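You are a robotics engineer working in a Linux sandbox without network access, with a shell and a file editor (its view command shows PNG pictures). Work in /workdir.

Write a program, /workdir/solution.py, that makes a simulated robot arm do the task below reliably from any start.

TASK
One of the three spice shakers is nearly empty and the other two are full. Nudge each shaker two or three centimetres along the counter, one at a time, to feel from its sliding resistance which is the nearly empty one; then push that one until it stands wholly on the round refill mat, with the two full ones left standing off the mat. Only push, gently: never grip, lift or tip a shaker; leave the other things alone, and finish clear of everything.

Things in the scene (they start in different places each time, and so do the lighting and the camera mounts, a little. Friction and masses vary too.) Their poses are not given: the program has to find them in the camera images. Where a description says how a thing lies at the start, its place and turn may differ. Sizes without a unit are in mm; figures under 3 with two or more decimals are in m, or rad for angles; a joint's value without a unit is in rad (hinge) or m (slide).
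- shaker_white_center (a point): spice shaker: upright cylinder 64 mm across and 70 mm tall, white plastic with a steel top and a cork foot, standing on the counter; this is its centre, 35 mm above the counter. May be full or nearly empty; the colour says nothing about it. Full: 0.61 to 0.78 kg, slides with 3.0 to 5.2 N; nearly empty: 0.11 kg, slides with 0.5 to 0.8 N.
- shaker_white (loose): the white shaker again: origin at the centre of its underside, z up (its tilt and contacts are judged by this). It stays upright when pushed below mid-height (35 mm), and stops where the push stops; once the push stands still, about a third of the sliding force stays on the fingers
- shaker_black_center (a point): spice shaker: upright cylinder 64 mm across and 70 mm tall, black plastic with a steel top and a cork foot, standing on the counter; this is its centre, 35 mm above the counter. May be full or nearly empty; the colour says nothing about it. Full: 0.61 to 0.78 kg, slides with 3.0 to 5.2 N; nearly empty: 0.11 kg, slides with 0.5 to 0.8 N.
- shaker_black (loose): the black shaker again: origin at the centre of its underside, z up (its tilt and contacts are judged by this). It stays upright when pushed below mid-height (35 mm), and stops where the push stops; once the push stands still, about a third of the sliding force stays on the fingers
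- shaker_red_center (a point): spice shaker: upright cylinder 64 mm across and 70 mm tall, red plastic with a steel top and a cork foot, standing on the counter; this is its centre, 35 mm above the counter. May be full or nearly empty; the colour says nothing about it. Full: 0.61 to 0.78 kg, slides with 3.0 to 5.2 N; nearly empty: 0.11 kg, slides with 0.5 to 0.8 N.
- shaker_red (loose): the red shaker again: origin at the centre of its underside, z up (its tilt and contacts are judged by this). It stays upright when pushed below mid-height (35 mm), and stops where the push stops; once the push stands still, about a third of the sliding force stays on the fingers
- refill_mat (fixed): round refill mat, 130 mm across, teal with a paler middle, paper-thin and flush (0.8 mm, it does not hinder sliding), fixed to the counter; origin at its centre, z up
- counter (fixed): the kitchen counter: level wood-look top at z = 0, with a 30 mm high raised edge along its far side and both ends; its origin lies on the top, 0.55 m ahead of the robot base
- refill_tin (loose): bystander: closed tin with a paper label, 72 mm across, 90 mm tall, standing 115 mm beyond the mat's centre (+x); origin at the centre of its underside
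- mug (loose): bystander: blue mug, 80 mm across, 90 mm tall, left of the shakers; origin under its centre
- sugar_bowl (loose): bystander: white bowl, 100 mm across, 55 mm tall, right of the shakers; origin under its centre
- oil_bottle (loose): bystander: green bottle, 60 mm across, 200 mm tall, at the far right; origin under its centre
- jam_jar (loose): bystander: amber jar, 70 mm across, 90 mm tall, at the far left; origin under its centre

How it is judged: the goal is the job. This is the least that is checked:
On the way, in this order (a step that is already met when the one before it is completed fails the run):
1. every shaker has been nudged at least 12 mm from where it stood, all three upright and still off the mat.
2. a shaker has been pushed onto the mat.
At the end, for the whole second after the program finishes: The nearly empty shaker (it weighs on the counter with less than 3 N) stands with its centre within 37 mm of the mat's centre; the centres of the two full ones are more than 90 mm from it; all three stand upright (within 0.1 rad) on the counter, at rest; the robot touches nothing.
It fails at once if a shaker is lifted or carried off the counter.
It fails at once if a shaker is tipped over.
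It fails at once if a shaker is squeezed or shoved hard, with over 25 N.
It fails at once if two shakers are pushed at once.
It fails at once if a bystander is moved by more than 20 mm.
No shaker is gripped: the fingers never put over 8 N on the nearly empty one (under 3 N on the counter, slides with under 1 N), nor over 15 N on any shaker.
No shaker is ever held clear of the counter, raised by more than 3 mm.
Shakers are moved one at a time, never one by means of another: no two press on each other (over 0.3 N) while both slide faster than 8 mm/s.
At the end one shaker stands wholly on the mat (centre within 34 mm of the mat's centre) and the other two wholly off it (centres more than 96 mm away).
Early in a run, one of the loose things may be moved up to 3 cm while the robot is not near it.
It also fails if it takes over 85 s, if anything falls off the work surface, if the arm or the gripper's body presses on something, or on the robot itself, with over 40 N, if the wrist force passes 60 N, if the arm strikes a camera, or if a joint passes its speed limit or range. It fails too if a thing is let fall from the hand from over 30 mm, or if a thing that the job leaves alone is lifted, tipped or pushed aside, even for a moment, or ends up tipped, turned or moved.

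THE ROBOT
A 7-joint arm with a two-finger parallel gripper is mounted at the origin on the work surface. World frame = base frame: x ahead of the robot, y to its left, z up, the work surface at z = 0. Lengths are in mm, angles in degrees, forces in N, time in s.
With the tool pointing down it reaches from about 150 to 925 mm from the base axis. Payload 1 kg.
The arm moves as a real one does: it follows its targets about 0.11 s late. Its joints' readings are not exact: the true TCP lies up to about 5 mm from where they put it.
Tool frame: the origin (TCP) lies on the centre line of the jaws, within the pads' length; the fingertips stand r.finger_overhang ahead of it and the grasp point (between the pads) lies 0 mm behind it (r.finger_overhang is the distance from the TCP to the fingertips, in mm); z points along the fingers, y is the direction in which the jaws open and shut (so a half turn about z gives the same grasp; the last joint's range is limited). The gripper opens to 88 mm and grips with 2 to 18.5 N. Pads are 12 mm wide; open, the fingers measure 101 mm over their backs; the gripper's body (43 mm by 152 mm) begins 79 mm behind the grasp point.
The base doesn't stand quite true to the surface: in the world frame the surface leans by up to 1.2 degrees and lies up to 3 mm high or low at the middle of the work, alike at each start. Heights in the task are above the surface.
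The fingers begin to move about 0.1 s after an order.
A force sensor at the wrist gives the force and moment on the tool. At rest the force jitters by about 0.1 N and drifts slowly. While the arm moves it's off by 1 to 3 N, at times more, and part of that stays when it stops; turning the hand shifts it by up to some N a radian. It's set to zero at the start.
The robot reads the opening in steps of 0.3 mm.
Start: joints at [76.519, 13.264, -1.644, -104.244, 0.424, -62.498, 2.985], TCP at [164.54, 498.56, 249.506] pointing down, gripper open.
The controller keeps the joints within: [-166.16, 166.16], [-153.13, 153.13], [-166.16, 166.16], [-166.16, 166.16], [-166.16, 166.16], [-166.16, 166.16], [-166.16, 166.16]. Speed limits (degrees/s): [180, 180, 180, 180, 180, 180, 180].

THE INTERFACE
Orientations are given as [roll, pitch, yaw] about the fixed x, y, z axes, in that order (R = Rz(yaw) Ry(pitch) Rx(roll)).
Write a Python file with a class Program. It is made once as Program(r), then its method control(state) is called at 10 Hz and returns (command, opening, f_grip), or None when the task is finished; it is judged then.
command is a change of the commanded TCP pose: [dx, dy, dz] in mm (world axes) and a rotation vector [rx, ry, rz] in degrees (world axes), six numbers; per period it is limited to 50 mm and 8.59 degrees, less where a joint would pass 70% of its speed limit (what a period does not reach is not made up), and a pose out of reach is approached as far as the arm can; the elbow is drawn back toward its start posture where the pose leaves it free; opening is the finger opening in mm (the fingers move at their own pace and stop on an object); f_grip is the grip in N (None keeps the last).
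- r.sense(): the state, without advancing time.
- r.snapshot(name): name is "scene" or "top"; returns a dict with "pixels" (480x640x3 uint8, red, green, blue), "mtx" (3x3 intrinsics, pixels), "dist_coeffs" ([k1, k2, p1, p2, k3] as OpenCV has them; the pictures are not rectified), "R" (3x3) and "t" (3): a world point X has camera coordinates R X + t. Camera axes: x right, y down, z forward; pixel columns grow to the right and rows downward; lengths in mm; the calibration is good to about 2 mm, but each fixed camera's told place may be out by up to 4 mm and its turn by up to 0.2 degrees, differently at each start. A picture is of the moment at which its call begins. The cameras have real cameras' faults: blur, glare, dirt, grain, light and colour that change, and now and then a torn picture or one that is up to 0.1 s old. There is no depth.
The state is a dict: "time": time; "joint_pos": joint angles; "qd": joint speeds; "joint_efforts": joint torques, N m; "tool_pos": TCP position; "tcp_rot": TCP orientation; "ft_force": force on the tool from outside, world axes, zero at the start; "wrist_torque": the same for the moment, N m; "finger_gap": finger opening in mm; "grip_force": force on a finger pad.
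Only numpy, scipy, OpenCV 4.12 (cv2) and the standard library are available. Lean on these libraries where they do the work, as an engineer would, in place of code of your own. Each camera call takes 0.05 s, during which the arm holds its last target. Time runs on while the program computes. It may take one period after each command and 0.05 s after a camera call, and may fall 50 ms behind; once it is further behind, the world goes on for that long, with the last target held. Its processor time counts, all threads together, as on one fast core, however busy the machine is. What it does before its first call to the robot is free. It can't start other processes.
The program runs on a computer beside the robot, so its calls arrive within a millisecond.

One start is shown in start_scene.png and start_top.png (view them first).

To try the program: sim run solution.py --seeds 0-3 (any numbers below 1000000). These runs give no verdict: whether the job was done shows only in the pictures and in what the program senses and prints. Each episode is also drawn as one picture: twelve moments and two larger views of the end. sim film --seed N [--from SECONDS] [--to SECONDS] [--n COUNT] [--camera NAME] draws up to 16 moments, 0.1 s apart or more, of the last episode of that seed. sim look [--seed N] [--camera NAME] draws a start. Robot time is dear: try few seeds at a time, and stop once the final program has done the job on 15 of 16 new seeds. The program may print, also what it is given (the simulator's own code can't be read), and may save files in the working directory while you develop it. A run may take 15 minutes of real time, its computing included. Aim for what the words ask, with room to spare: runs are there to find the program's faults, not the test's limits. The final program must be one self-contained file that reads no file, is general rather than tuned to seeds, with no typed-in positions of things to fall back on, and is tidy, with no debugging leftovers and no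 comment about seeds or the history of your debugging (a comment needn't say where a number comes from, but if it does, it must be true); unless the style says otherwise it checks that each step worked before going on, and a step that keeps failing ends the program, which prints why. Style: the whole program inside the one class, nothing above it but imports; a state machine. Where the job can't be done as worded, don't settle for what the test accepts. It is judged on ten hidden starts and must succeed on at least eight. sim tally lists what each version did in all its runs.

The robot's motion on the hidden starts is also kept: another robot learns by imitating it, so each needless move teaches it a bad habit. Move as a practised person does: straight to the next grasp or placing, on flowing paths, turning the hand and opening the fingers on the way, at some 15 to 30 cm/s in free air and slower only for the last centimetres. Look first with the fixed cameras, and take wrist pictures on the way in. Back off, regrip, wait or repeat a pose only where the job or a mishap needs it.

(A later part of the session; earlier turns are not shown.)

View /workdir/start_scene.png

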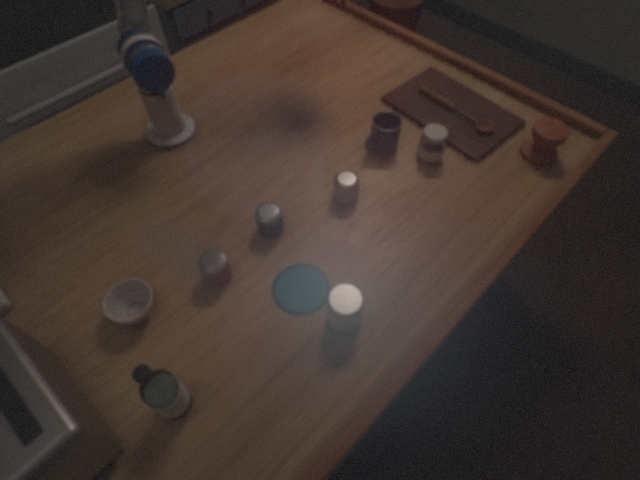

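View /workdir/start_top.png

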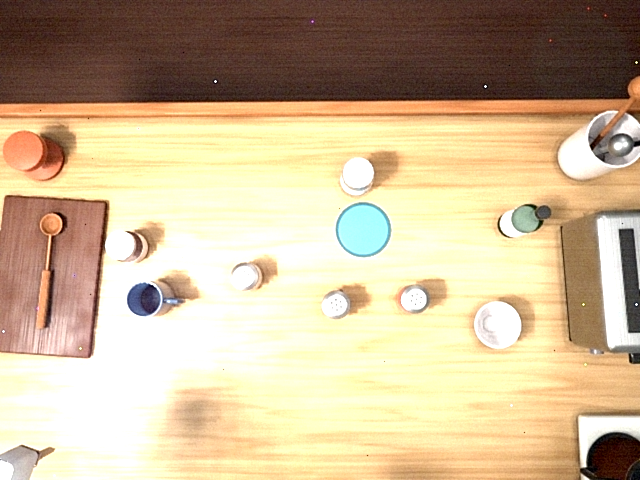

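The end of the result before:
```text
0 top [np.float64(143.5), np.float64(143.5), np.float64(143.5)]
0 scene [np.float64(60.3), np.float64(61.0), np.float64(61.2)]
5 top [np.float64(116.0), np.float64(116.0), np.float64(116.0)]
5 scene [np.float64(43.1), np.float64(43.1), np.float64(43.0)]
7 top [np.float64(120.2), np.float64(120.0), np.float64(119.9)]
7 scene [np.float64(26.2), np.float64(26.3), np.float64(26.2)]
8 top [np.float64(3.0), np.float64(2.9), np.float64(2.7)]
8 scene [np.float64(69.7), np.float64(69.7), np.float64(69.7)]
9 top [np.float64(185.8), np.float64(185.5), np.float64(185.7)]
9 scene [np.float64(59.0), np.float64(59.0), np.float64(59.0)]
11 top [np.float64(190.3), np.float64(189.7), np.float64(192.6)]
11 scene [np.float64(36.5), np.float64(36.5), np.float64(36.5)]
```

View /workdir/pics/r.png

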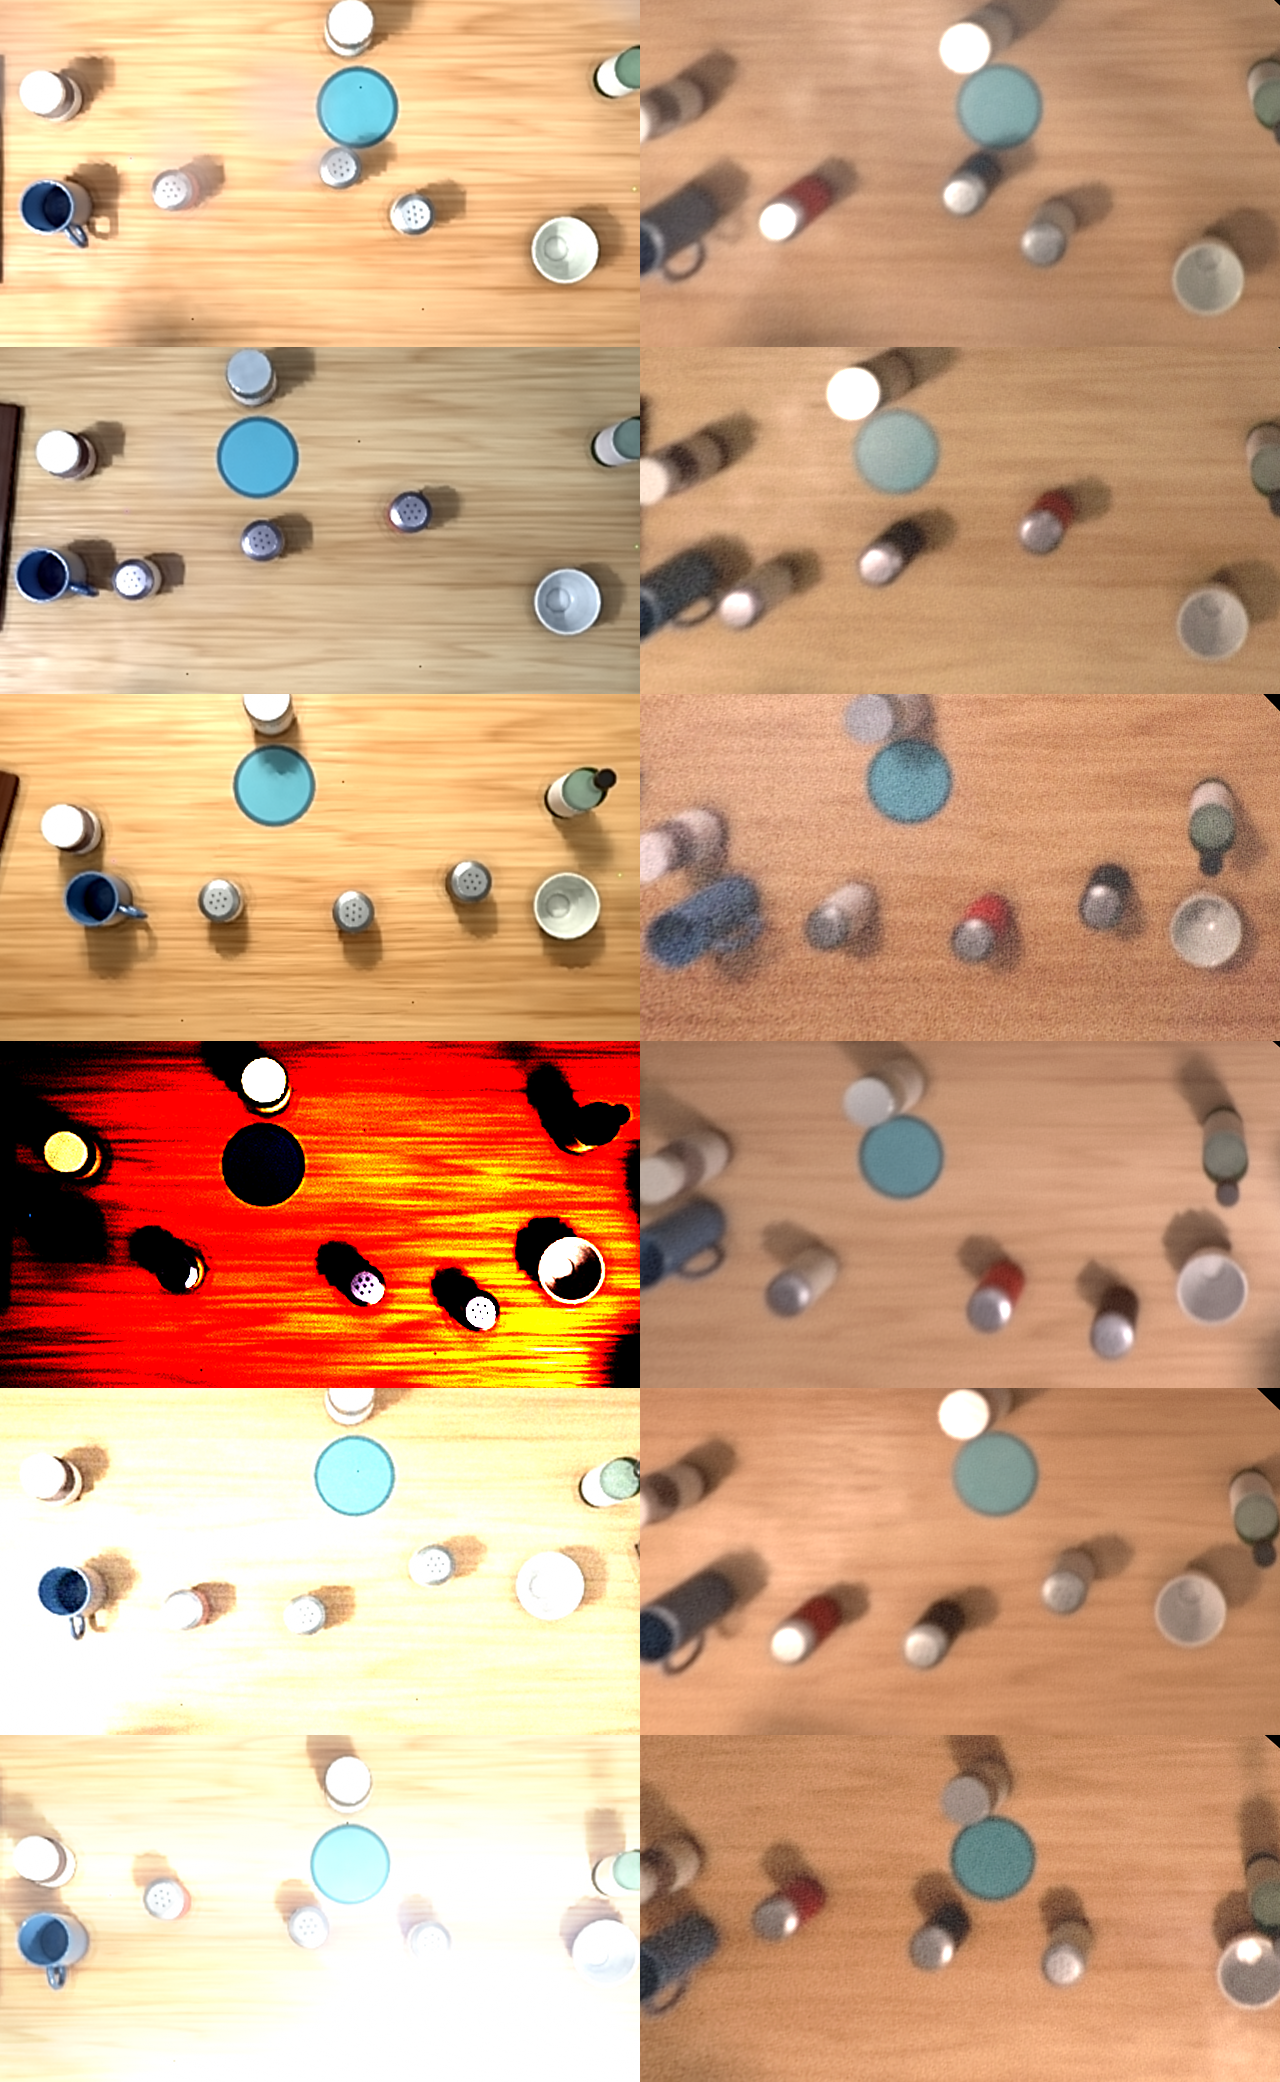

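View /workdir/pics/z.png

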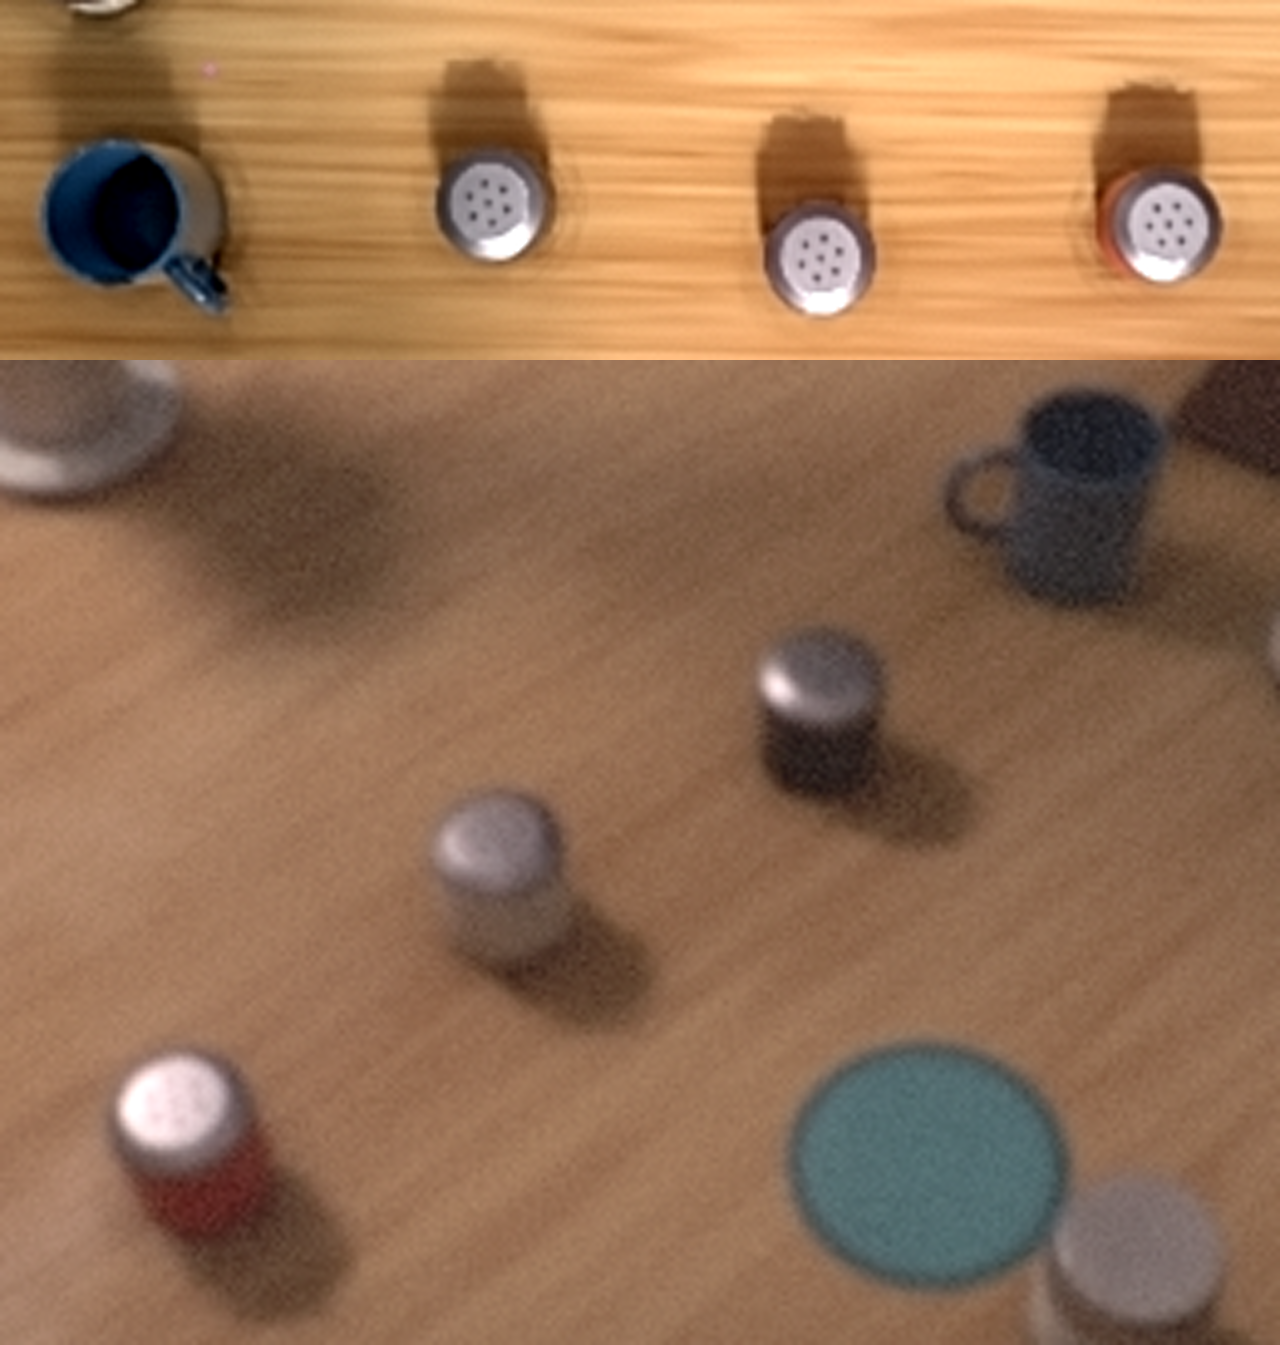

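```bash
cd /workdir; cat > vis.py <<'E'
import pickle,cv2,numpy as np,time,sys
cv2.setNumThreads(1)
class V:
    CELL=2.5
    X0,Y0=230.,-640.
    NX,NY=264,520
    # rings (height, radius), bottom to top
    SH={'shaker':[(0,32),(58,32),(70,23)],'mat':[(0,65)],'tin':[(0,36),(90,36)],'mug':[(0,40),(90,40)],
        'bowl':[(55,50)],'jar':[(0,35),(90,34)],'bottle':[(0,30),(140,30)]}
    def __init__(s): s.maps={}
    def view(s,name,shots):
        c=shots[0]
        if name not in s.maps:
            X,Y=np.meshgrid(s.X0+s.CELL*np.arange(s.NX),s.Y0+s.CELL*np.arange(s.NY))
            P=np.stack([X,Y,0*X],-1)[::1,::1]
            q=P@c['R'].T+c['t']; q=q[...,:2]/q[...,2:]
            r2=(q**2).sum(-1,keepdims=True); k=c['dist_coeffs']
            q=q*(1+k[0]*r2+k[1]*r2**2)
            s.maps[name]=(q*np.diag(c['mtx'])[:2]+c['mtx'][:2,2]).astype('f4')
        im=np.mean([x['pixels'] for x in shots],0,dtype='f4')
        g=cv2.remap(im,s.maps[name],None,cv2.INTER_LINEAR,borderMode=cv2.BORDER_REPLICATE)
        sm=cv2.GaussianBlur(g,(0,0),1.0 if name=='top' else 1.3)
        L=np.log(sm+0.25*np.median(sm[::4,::4])+1)
        ch=cv2.transform(L,np.array([[1/3,1/3,1/3],[1,0,-1],[-.5,1,-.5]],'f4'))
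        gx=cv2.Sobel(ch,-1,1,0)/8; gy=cv2.Sobel(ch,-1,0,1)/8
        e=gx*gx+gy*gy
        w=1/(np.median(e[::4,::4],(0,1))+np.array([4e-5,1e-5,1e-5],'f4'))
        w=w.astype('f4')
        den=e@w+40
        T=np.dstack([((gx*gx-gy*gy)@w)/den,((2*gx*gy)@w)/den]).astype('f4')
        eye=-c['R'].T@c['t']
        return dict(T=T,eye=complex(*eye[:2]),H=eye[2],img=g,ch=ch)
    def model(s,kind,n=24):
        R=s.SH[kind]; a=np.exp(2j*np.pi*(np.arange(n)+.5)/n)
        z0,r0=R[0]; z1,r1=R[min(1,len(R)-1)]
        pts=[(z1,r1,d) for d in a]
        if len(R)>1:
            pts+=[(z0,r0,d) for d in a if d.real<0]
            pts+=[(z0+f*(z1-z0),r0,d) for f in np.linspace(.1,.9,n//6) for d in (1j,-1j)]
        if len(R)>2: pts+=[(*R[2],d) for d in a[::2]]
        z,r,d=map(np.array,zip(*pts)); return z.astype('f4'),r.astype('f4'),d.astype('c8')
    def pts(s,v,kind,p,n=24):
        z,r,d=s.model(kind,n)
        rel=(np.ravel(p)-v['eye']).astype('c8')[:,None]
        nrm=rel/(abs(rel)+1e-6)*d
        q=((rel+nrm*r)*(np.float32(v['H'])/(np.float32(v['H'])-z))+np.complex64(v['eye']-complex(s.X0,s.Y0)))/np.float32(s.CELL)
        return q,nrm
    def score(s,v,kind,p,n=24,key='T'):
        q,nrm=s.pts(v,kind,p,n)
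        t=cv2.remap(v[key],q.view('f4').reshape(*q.shape,2),None,cv2.INTER_LINEAR).view('c8')[...,0]
        return (t*np.conj(nrm)**2).real.mean(1).reshape(np.shape(p))
def grid(c,hx,hy,st):
    return c+np.arange(-hx,hx+.1,st)[None]+1j*np.arange(-hy,hy+.1,st)[:,None]
if __name__=='__main__':
  rows=[]
  for i in range(12):
    d=pickle.load(open(f'data/s{i}.pkl','rb')); s=V()
    t=time.process_time()
    vs={n:s.view(n,d[n][:2]) for n in ('top','scene')}
    for v in vs.values(): v['Tb']=cv2.GaussianBlur(v['T'],(0,0),1.0)
    t1=time.process_time()
    G=grid(570,250,540,6)
    ims={n:np.clip(v['img']*min(140/np.median(v['img']),20),0,255).astype('u1')[...,::-1].copy() for n,v in vs.items()}
    ims={n:cv2.resize(m,None,fx=2,fy=2) for n,m in ims.items()}
    print('seed',i)
    for kind in s.SH:
        S=sum(s.score(v,kind,G,key='Tb') for v in vs.values())
        out=[]
        for k in range(5 if kind=='shaker' else 2):
            j=S.argmax(); p=G.flat[j]; sc=S.flat[j]; S[abs(G-p)<55]=-1
            f={}
            for n,v in vs.items():
                g=grid(p,12,12,1); ss=s.score(v,kind,g,48); f[n]=(g.flat[ss.argmax()],ss.max())
                if k<(3 if kind=='shaker' else 1):
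                    for q in s.pts(v,kind,f[n][0])[0][0]: cv2.circle(ims[n],(int(q.real*2+1),int(q.imag*2+1)),1,(0,255,0),-1)
            dd=f['scene'][0]-f['top'][0]
            out.append('(%d,%d) %.2f [%.2f %.2f d %d,%d]'%(p.real,p.imag,sc,f['top'][1],f['scene'][1],dd.real,dd.imag))
        print('  ',kind,' | '.join(out))
    print('  t',t1-t,time.process_time()-t1)
    if i in (4,7,8,11): rows.append(np.hstack([np.rot90(m)[:,::-1] for m in ims.values()]))
  cv2.imwrite('pics/d.png',np.vstack(rows))
E
python3 vis.py
```

View /workdir/pics/d.png

```text
seed 0
   shaker (476,-138) 1.03 [0.70 0.53 d -9,1] | (512,222) 0.93 [0.42 0.70 d -7,1] | (548,-30) 0.93 [0.55 0.61 d -9,0] | (692,-462) 0.65 [0.63 0.40 d -18,10] | (488,396) 0.63 [0.45 0.28 d -11,5]
   mat (644,-60) 1.48 [0.87 0.82 d -8,-1] | (404,-378) 0.39 [0.32 0.31 d -22,4]
   tin (488,402) 1.20 [0.75 0.65 d -5,-6] | (758,-42) 0.98 [0.65 0.54 d -9,0]
   mug (488,402) 1.08 [0.66 0.59 d -6,-6] | (752,-42) 0.73 [0.47 0.33 d -4,5]
   bowl (422,-372) 1.38 [0.90 0.77 d -5,-3] | (650,-66) 0.78 [0.50 0.49 d 15,-14]
   jar (488,402) 1.20 [0.74 0.67 d -9,2] | (758,-42) 1.03 [0.73 0.58 d -8,1]
   bottle (692,-456) 0.73 [0.49 0.43 d 12,-11] | (542,-30) 0.65 [0.56 0.25 d -7,-1]
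  t 0.095438032 0.34738437
seed 1
   shaker (452,-156) 1.12 [0.76 0.68 d 7,-8] | (446,66) 1.06 [0.75 0.66 d 7,-10] | (446,222) 0.90 [0.67 0.47 d 9,-13] | (476,402) 0.84 [0.50 0.50 d -9,5] | (674,450) 0.80 [0.66 0.41 d -12,6]
   mat (656,66) 1.56 [0.92 0.85 d 4,-10] | (440,-444) 0.60 [0.33 0.31 d -14,0]
   tin (488,378) 1.12 [0.69 0.67 d 6,-11] | (770,66) 0.96 [0.71 0.53 d 5,-9]
   mug (488,378) 1.09 [0.68 0.58 d 7,-15] | (764,66) 0.73 [0.48 0.36 d 6,-8]
   bowl (452,-438) 1.08 [0.89 0.74 d 10,-10] | (476,396) 0.65 [0.44 0.39 d -8,15]
   jar (488,378) 1.07 [0.66 0.69 d 7,-11] | (770,60) 1.01 [0.76 0.57 d 5,-10]
   bottle (446,66) 0.88 [0.75 0.25 d 7,-6] | (488,366) 0.67 [0.46 0.30 d 12,3]
  t 0.055765022 0.33826087800000004
seed 2
   shaker (530,-126) 0.98 [0.62 0.56 d -5,5] | (416,258) 0.97 [0.60 0.59 d -6,1] | (464,60) 0.92 [0.64 0.43 d -6,4] | (620,366) 0.72 [0.53 0.32 d -8,-12] | (512,366) 0.66 [0.50 0.32 d -13,7]
   mat (650,-42) 1.54 [0.90 0.78 d -7,1] | (494,366) 0.44 [0.27 0.21 d -9,-12]
   tin (512,354) 1.11 [0.65 0.64 d -6,1] | (764,-36) 0.92 [0.64 0.48 d -7,5]
   mug (512,354) 0.99 [0.58 0.54 d -4,0] | (614,366) 0.70 [0.41 0.38 d -5,1]
   bowl (464,-342) 1.29 [0.80 0.75 d 1,3] | (668,-60) 0.79 [0.40 0.70 d 14,-12]
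   jar (512,354) 1.11 [0.65 0.67 d -5,1] | (620,372) 1.02 [0.62 0.57 d -5,0]
   bottle (464,60) 0.76 [0.72 0.18 d -2,5] | (530,-120) 0.65 [0.51 0.26 d 0,-6]
  t 0.054871131999999934 0.33202909300000005
seed 3
   shaker (428,-42) 1.22 [0.72 0.62 d 0,2] | (488,-156) 1.10 [0.68 0.58 d 1,3] | (482,120) 0.99 [0.66 0.45 d -3,3] | (452,384) 0.79 [0.57 0.35 d -15,5] | (632,384) 0.67 [0.59 0.36 d -17,12]
   mat (596,-24) 1.47 [0.85 0.75 d -1,1] | (428,378) 0.53 [0.33 0.28 d -1,-10]
   tin (458,372) 1.23 [0.73 0.62 d -1,-1] | (632,372) 0.93 [0.51 0.51 d 2,7]
   mug (452,372) 1.07 [0.66 0.51 d -4,2] | (626,366) 0.66 [0.41 0.34 d 9,12]
   bowl (500,-396) 1.27 [0.83 0.66 d 3,2] | (620,-48) 0.71 [0.38 0.72 d 17,-12]
   jar (458,372) 1.23 [0.72 0.64 d 0,0] | (632,372) 1.06 [0.59 0.55 d 0,1]
   bottle (428,-42) 0.89 [0.72 0.29 d 0,-2] | (488,-150) 0.70 [0.56 0.26 d 2,-6]
  t 0.048660777999999905 0.3138498230000002
seed 4
   shaker (482,-228) 1.23 [0.74 0.73 d -4,-5] | (458,-36) 1.08 [0.75 0.49 d -7,-4] | (488,150) 1.07 [0.74 0.58 d -8,-2] | (626,-426) 0.73 [0.55 0.35 d -15,3] | (476,348) 0.72 [0.52 0.32 d -13,7]
   mat (692,24) 1.65 [0.90 0.88 d -6,-3] | (818,48) 0.49 [0.32 0.23 d -6,-2]
   tin (476,354) 1.23 [0.74 0.67 d -7,-2] | (806,18) 0.98 [0.70 0.44 d -6,-1]
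   mug (482,354) 1.13 [0.74 0.59 d -7,-2] | (800,18) 0.66 [0.45 0.32 d 3,8]
   bowl (458,-426) 1.35 [0.89 0.70 d -1,-6] | (698,12) 0.78 [0.46 0.58 d 13,-18]
   jar (476,354) 1.22 [0.70 0.68 d -6,-1] | (806,18) 1.03 [0.77 0.47 d -5,-2]
   bottle (458,-30) 0.85 [0.79 0.19 d -8,-2] | (488,144) 0.71 [0.60 0.24 d -5,9]
  t 0.04913029900000021 0.3582611560000002
seed 5
   shaker (554,-138) 1.30 [0.78 0.61 d 1,0] | (512,90) 1.21 [0.76 0.63 d 1,-4] | (452,282) 1.08 [0.78 0.45 d 1,-5] | (452,426) 0.74 [0.54 0.48 d -20,11] | (764,108) 0.71 [0.59 0.41 d -14,11]
   mat (644,96) 1.64 [0.96 0.76 d 0,-3] | (398,-390) 0.51 [0.32 0.26 d -15,12]
   tin (458,408) 1.25 [0.69 0.64 d -3,-3] | (758,102) 1.24 [0.73 0.67 d -1,-3]
   mug (458,408) 1.11 [0.63 0.56 d 3,-13] | (752,102) 0.91 [0.53 0.51 d 7,0]
   bowl (422,-378) 1.35 [0.89 0.71 d 6,-6] | (446,432) 0.71 [0.48 0.37 d -18,3]
   jar (758,102) 1.30 [0.78 0.67 d 0,-3] | (458,408) 1.26 [0.68 0.68 d -2,-3]
   bottle (506,84) 0.93 [0.79 0.27 d 4,-3] | (554,-138) 0.76 [0.69 0.26 d 4,-9]
  t 0.05611581699999979 0.34768064600000015
seed 6
   shaker (434,-252) 1.13 [0.66 0.67 d 5,0] | (482,144) 1.10 [0.65 0.61 d 1,2] | (446,-6) 0.99 [0.67 0.45 d 4,-2] | (482,354) 0.84 [0.46 0.58 d -20,11] | (632,402) 0.78 [0.63 0.32 d -14,12]
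   mat (692,-24) 1.71 [0.90 0.89 d 2,0] | (428,-390) 0.50 [0.26 0.27 d 2,-4]
   tin (488,336) 1.29 [0.68 0.73 d 0,1] | (806,-24) 1.01 [0.69 0.45 d 1,2]
   mug (488,342) 1.16 [0.64 0.64 d 0,2] | (806,-24) 0.65 [0.46 0.33 d 7,10]
   bowl (446,-378) 1.19 [0.75 0.64 d 9,-2] | (698,-36) 0.74 [0.45 0.63 d 17,-15]
   jar (488,336) 1.27 [0.64 0.75 d 1,1] | (806,-24) 1.08 [0.75 0.48 d 1,3]
   bottle (446,-6) 0.71 [0.70 0.14 d 8,-2] | (482,138) 0.65 [0.55 0.29 d 3,10]
  t 0.05256654800000016 0.32896529799999996
seed 7
   shaker (470,-48) 1.00 [0.71 0.51 d -5,5] | (518,-228) 0.99 [0.65 0.53 d -5,3] | (488,156) 0.83 [0.66 0.34 d -5,5] | (602,390) 0.66 [0.63 0.20 d -12,13] | (494,348) 0.66 [0.52 0.21 d -2,-15]
   mat (674,72) 1.47 [0.86 0.79 d -4,2] | (470,354) 0.44 [0.27 0.25 d -1,12]
   tin (494,336) 1.16 [0.70 0.55 d -2,5] | (788,78) 0.84 [0.68 0.32 d -7,0]
   mug (494,336) 1.09 [0.71 0.49 d -4,3] | (782,78) 0.63 [0.41 0.32 d -15,-1]
   bowl (482,-372) 1.32 [0.85 0.65 d -3,2] | (680,60) 0.65 [0.42 0.49 d 22,-11]
   jar (494,336) 1.11 [0.68 0.55 d -2,6] | (788,78) 0.92 [0.72 0.36 d -3,2]
   bottle (476,-48) 0.85 [0.74 0.23 d -4,1] | (650,-378) 0.66 [0.43 0.38 d 6,7]
  t 0.05306972200000004 0.3110019049999999
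seed 8
   shaker (434,-66) 1.09 [0.59 0.68 d 10,3] | (398,-240) 1.03 [0.64 0.65 d 9,0] | (632,384) 0.78 [0.64 0.35 d -15,10] | (740,84) 0.75 [0.66 0.34 d -15,11] | (458,210) 0.74 [0.39 0.48 d 4,6]
   mat (620,90) 1.63 [0.91 0.86 d 4,-2] | (446,-378) 0.56 [0.42 0.33 d -24,-16]
   tin (734,84) 1.16 [0.83 0.49 d 2,0] | (638,372) 0.87 [0.50 0.47 d 1,3]
   mug (734,84) 0.87 [0.65 0.33 d 11,2] | (638,366) 0.74 [0.48 0.36 d -9,1]
   bowl (464,-378) 1.42 [0.91 0.77 d 11,2] | (650,60) 0.72 [0.14 0.79 d 14,-15]
   jar (734,84) 1.19 [0.85 0.51 d 4,-1] | (632,372) 0.99 [0.66 0.52 d 5,-3]
   bottle (728,84) 0.77 [0.78 0.19 d 7,5] | (434,-66) 0.73 [0.53 0.31 d 4,-6]
  t 0.048855042999999654 0.3153967170000005
seed 9
   shaker (458,24) 0.94 [0.45 0.65 d -6,0] | (464,210) 0.83 [0.30 0.70 d -7,-1] | (530,-168) 0.75 [0.41 0.54 d -7,2] | (494,372) 0.67 [0.44 0.29 d -8,4] | (656,-432) 0.60 [0.48 0.44 d -19,9]
   mat (674,-54) 1.41 [0.81 0.86 d -7,0] | (464,462) 0.39 [0.11 0.32 d 8,-5]
   tin (494,378) 1.22 [0.71 0.73 d -4,-6] | (788,-42) 0.93 [0.53 0.59 d -9,3]
   mug (494,372) 0.90 [0.40 0.65 d -9,2] | (782,-42) 0.68 [0.42 0.38 d -3,6]
   bowl (500,-348) 1.18 [0.65 0.80 d -3,0] | (680,-60) 0.75 [0.39 0.63 d 11,-22]
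   jar (494,378) 1.26 [0.72 0.75 d -9,1] | (788,-42) 0.97 [0.64 0.63 d -8,4]
   bottle (656,-432) 0.67 [0.44 0.41 d 8,11] | (458,24) 0.63 [0.49 0.26 d -6,1]
  t 0.04884914500000015 0.31903456399999985
seed 10
   shaker (446,-6) 1.23 [0.70 0.75 d 4,2] | (416,-204) 1.14 [0.68 0.65 d 4,3] | (458,204) 1.05 [0.67 0.50 d 3,2] | (422,372) 0.75 [0.52 0.50 d -15,12] | (590,402) 0.72 [0.58 0.35 d -11,13]
   mat (686,-54) 1.64 [0.88 0.85 d 1,2] | (440,-396) 0.56 [0.29 0.35 d -9,7]
   tin (428,354) 1.21 [0.73 0.64 d 0,5] | (800,-54) 1.01 [0.67 0.53 d 1,5]
   mug (428,354) 1.05 [0.62 0.55 d 5,-4] | (800,-48) 0.71 [0.45 0.36 d 10,2]
   bowl (452,-390) 1.29 [0.82 0.76 d 6,0] | (692,-60) 0.71 [0.45 0.56 d 16,-15]
   jar (428,354) 1.20 [0.72 0.66 d 2,4] | (800,-54) 1.10 [0.75 0.56 d 2,5]
   bottle (452,-12) 0.90 [0.72 0.30 d 3,0] | (416,-198) 0.61 [0.52 0.29 d -1,-13]
  t 0.04989925900000003 0.32570723899999976
seed 11
   shaker (554,234) 1.10 [0.61 0.59 d 1,-2] | (512,18) 0.88 [0.43 0.56 d 1,-3] | (494,402) 0.76 [0.51 0.31 d 3,-2] | (614,426) 0.60 [0.46 0.30 d -15,8] | (488,-168) 0.58 [0.19 0.49 d 2,-5]
   mat (614,-48) 1.43 [0.78 0.83 d 1,-4] | (512,420) 0.46 [0.35 0.22 d -15,11]
   tin (494,402) 1.34 [0.77 0.65 d 4,-1] | (614,414) 0.81 [0.44 0.47 d 0,-4]
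   mug (494,408) 1.24 [0.76 0.59 d -1,-1] | (614,408) 0.55 [0.33 0.31 d 1,-10]
   bowl (476,-432) 0.96 [0.48 0.65 d 5,-2] | (638,-66) 0.66 [0.16 0.69 d 12,-15]
   jar (494,402) 1.30 [0.75 0.66 d 4,-3] | (614,414) 0.91 [0.51 0.52 d 2,-2]
   bottle (494,396) 0.66 [0.55 0.21 d 2,13] | (512,18) 0.60 [0.44 0.27 d 5,-1]
  t 0.054331890999999466 0.3399795070000007
/workdir/vis.py:63: RuntimeWarning: divide by zero encountered in scalar divide
  ims={n:np.clip(v['img']*min(140/np.median(v['img']),20),0,255).astype('u1')[...,::-1].copy() for n,v in vs.items()}
```

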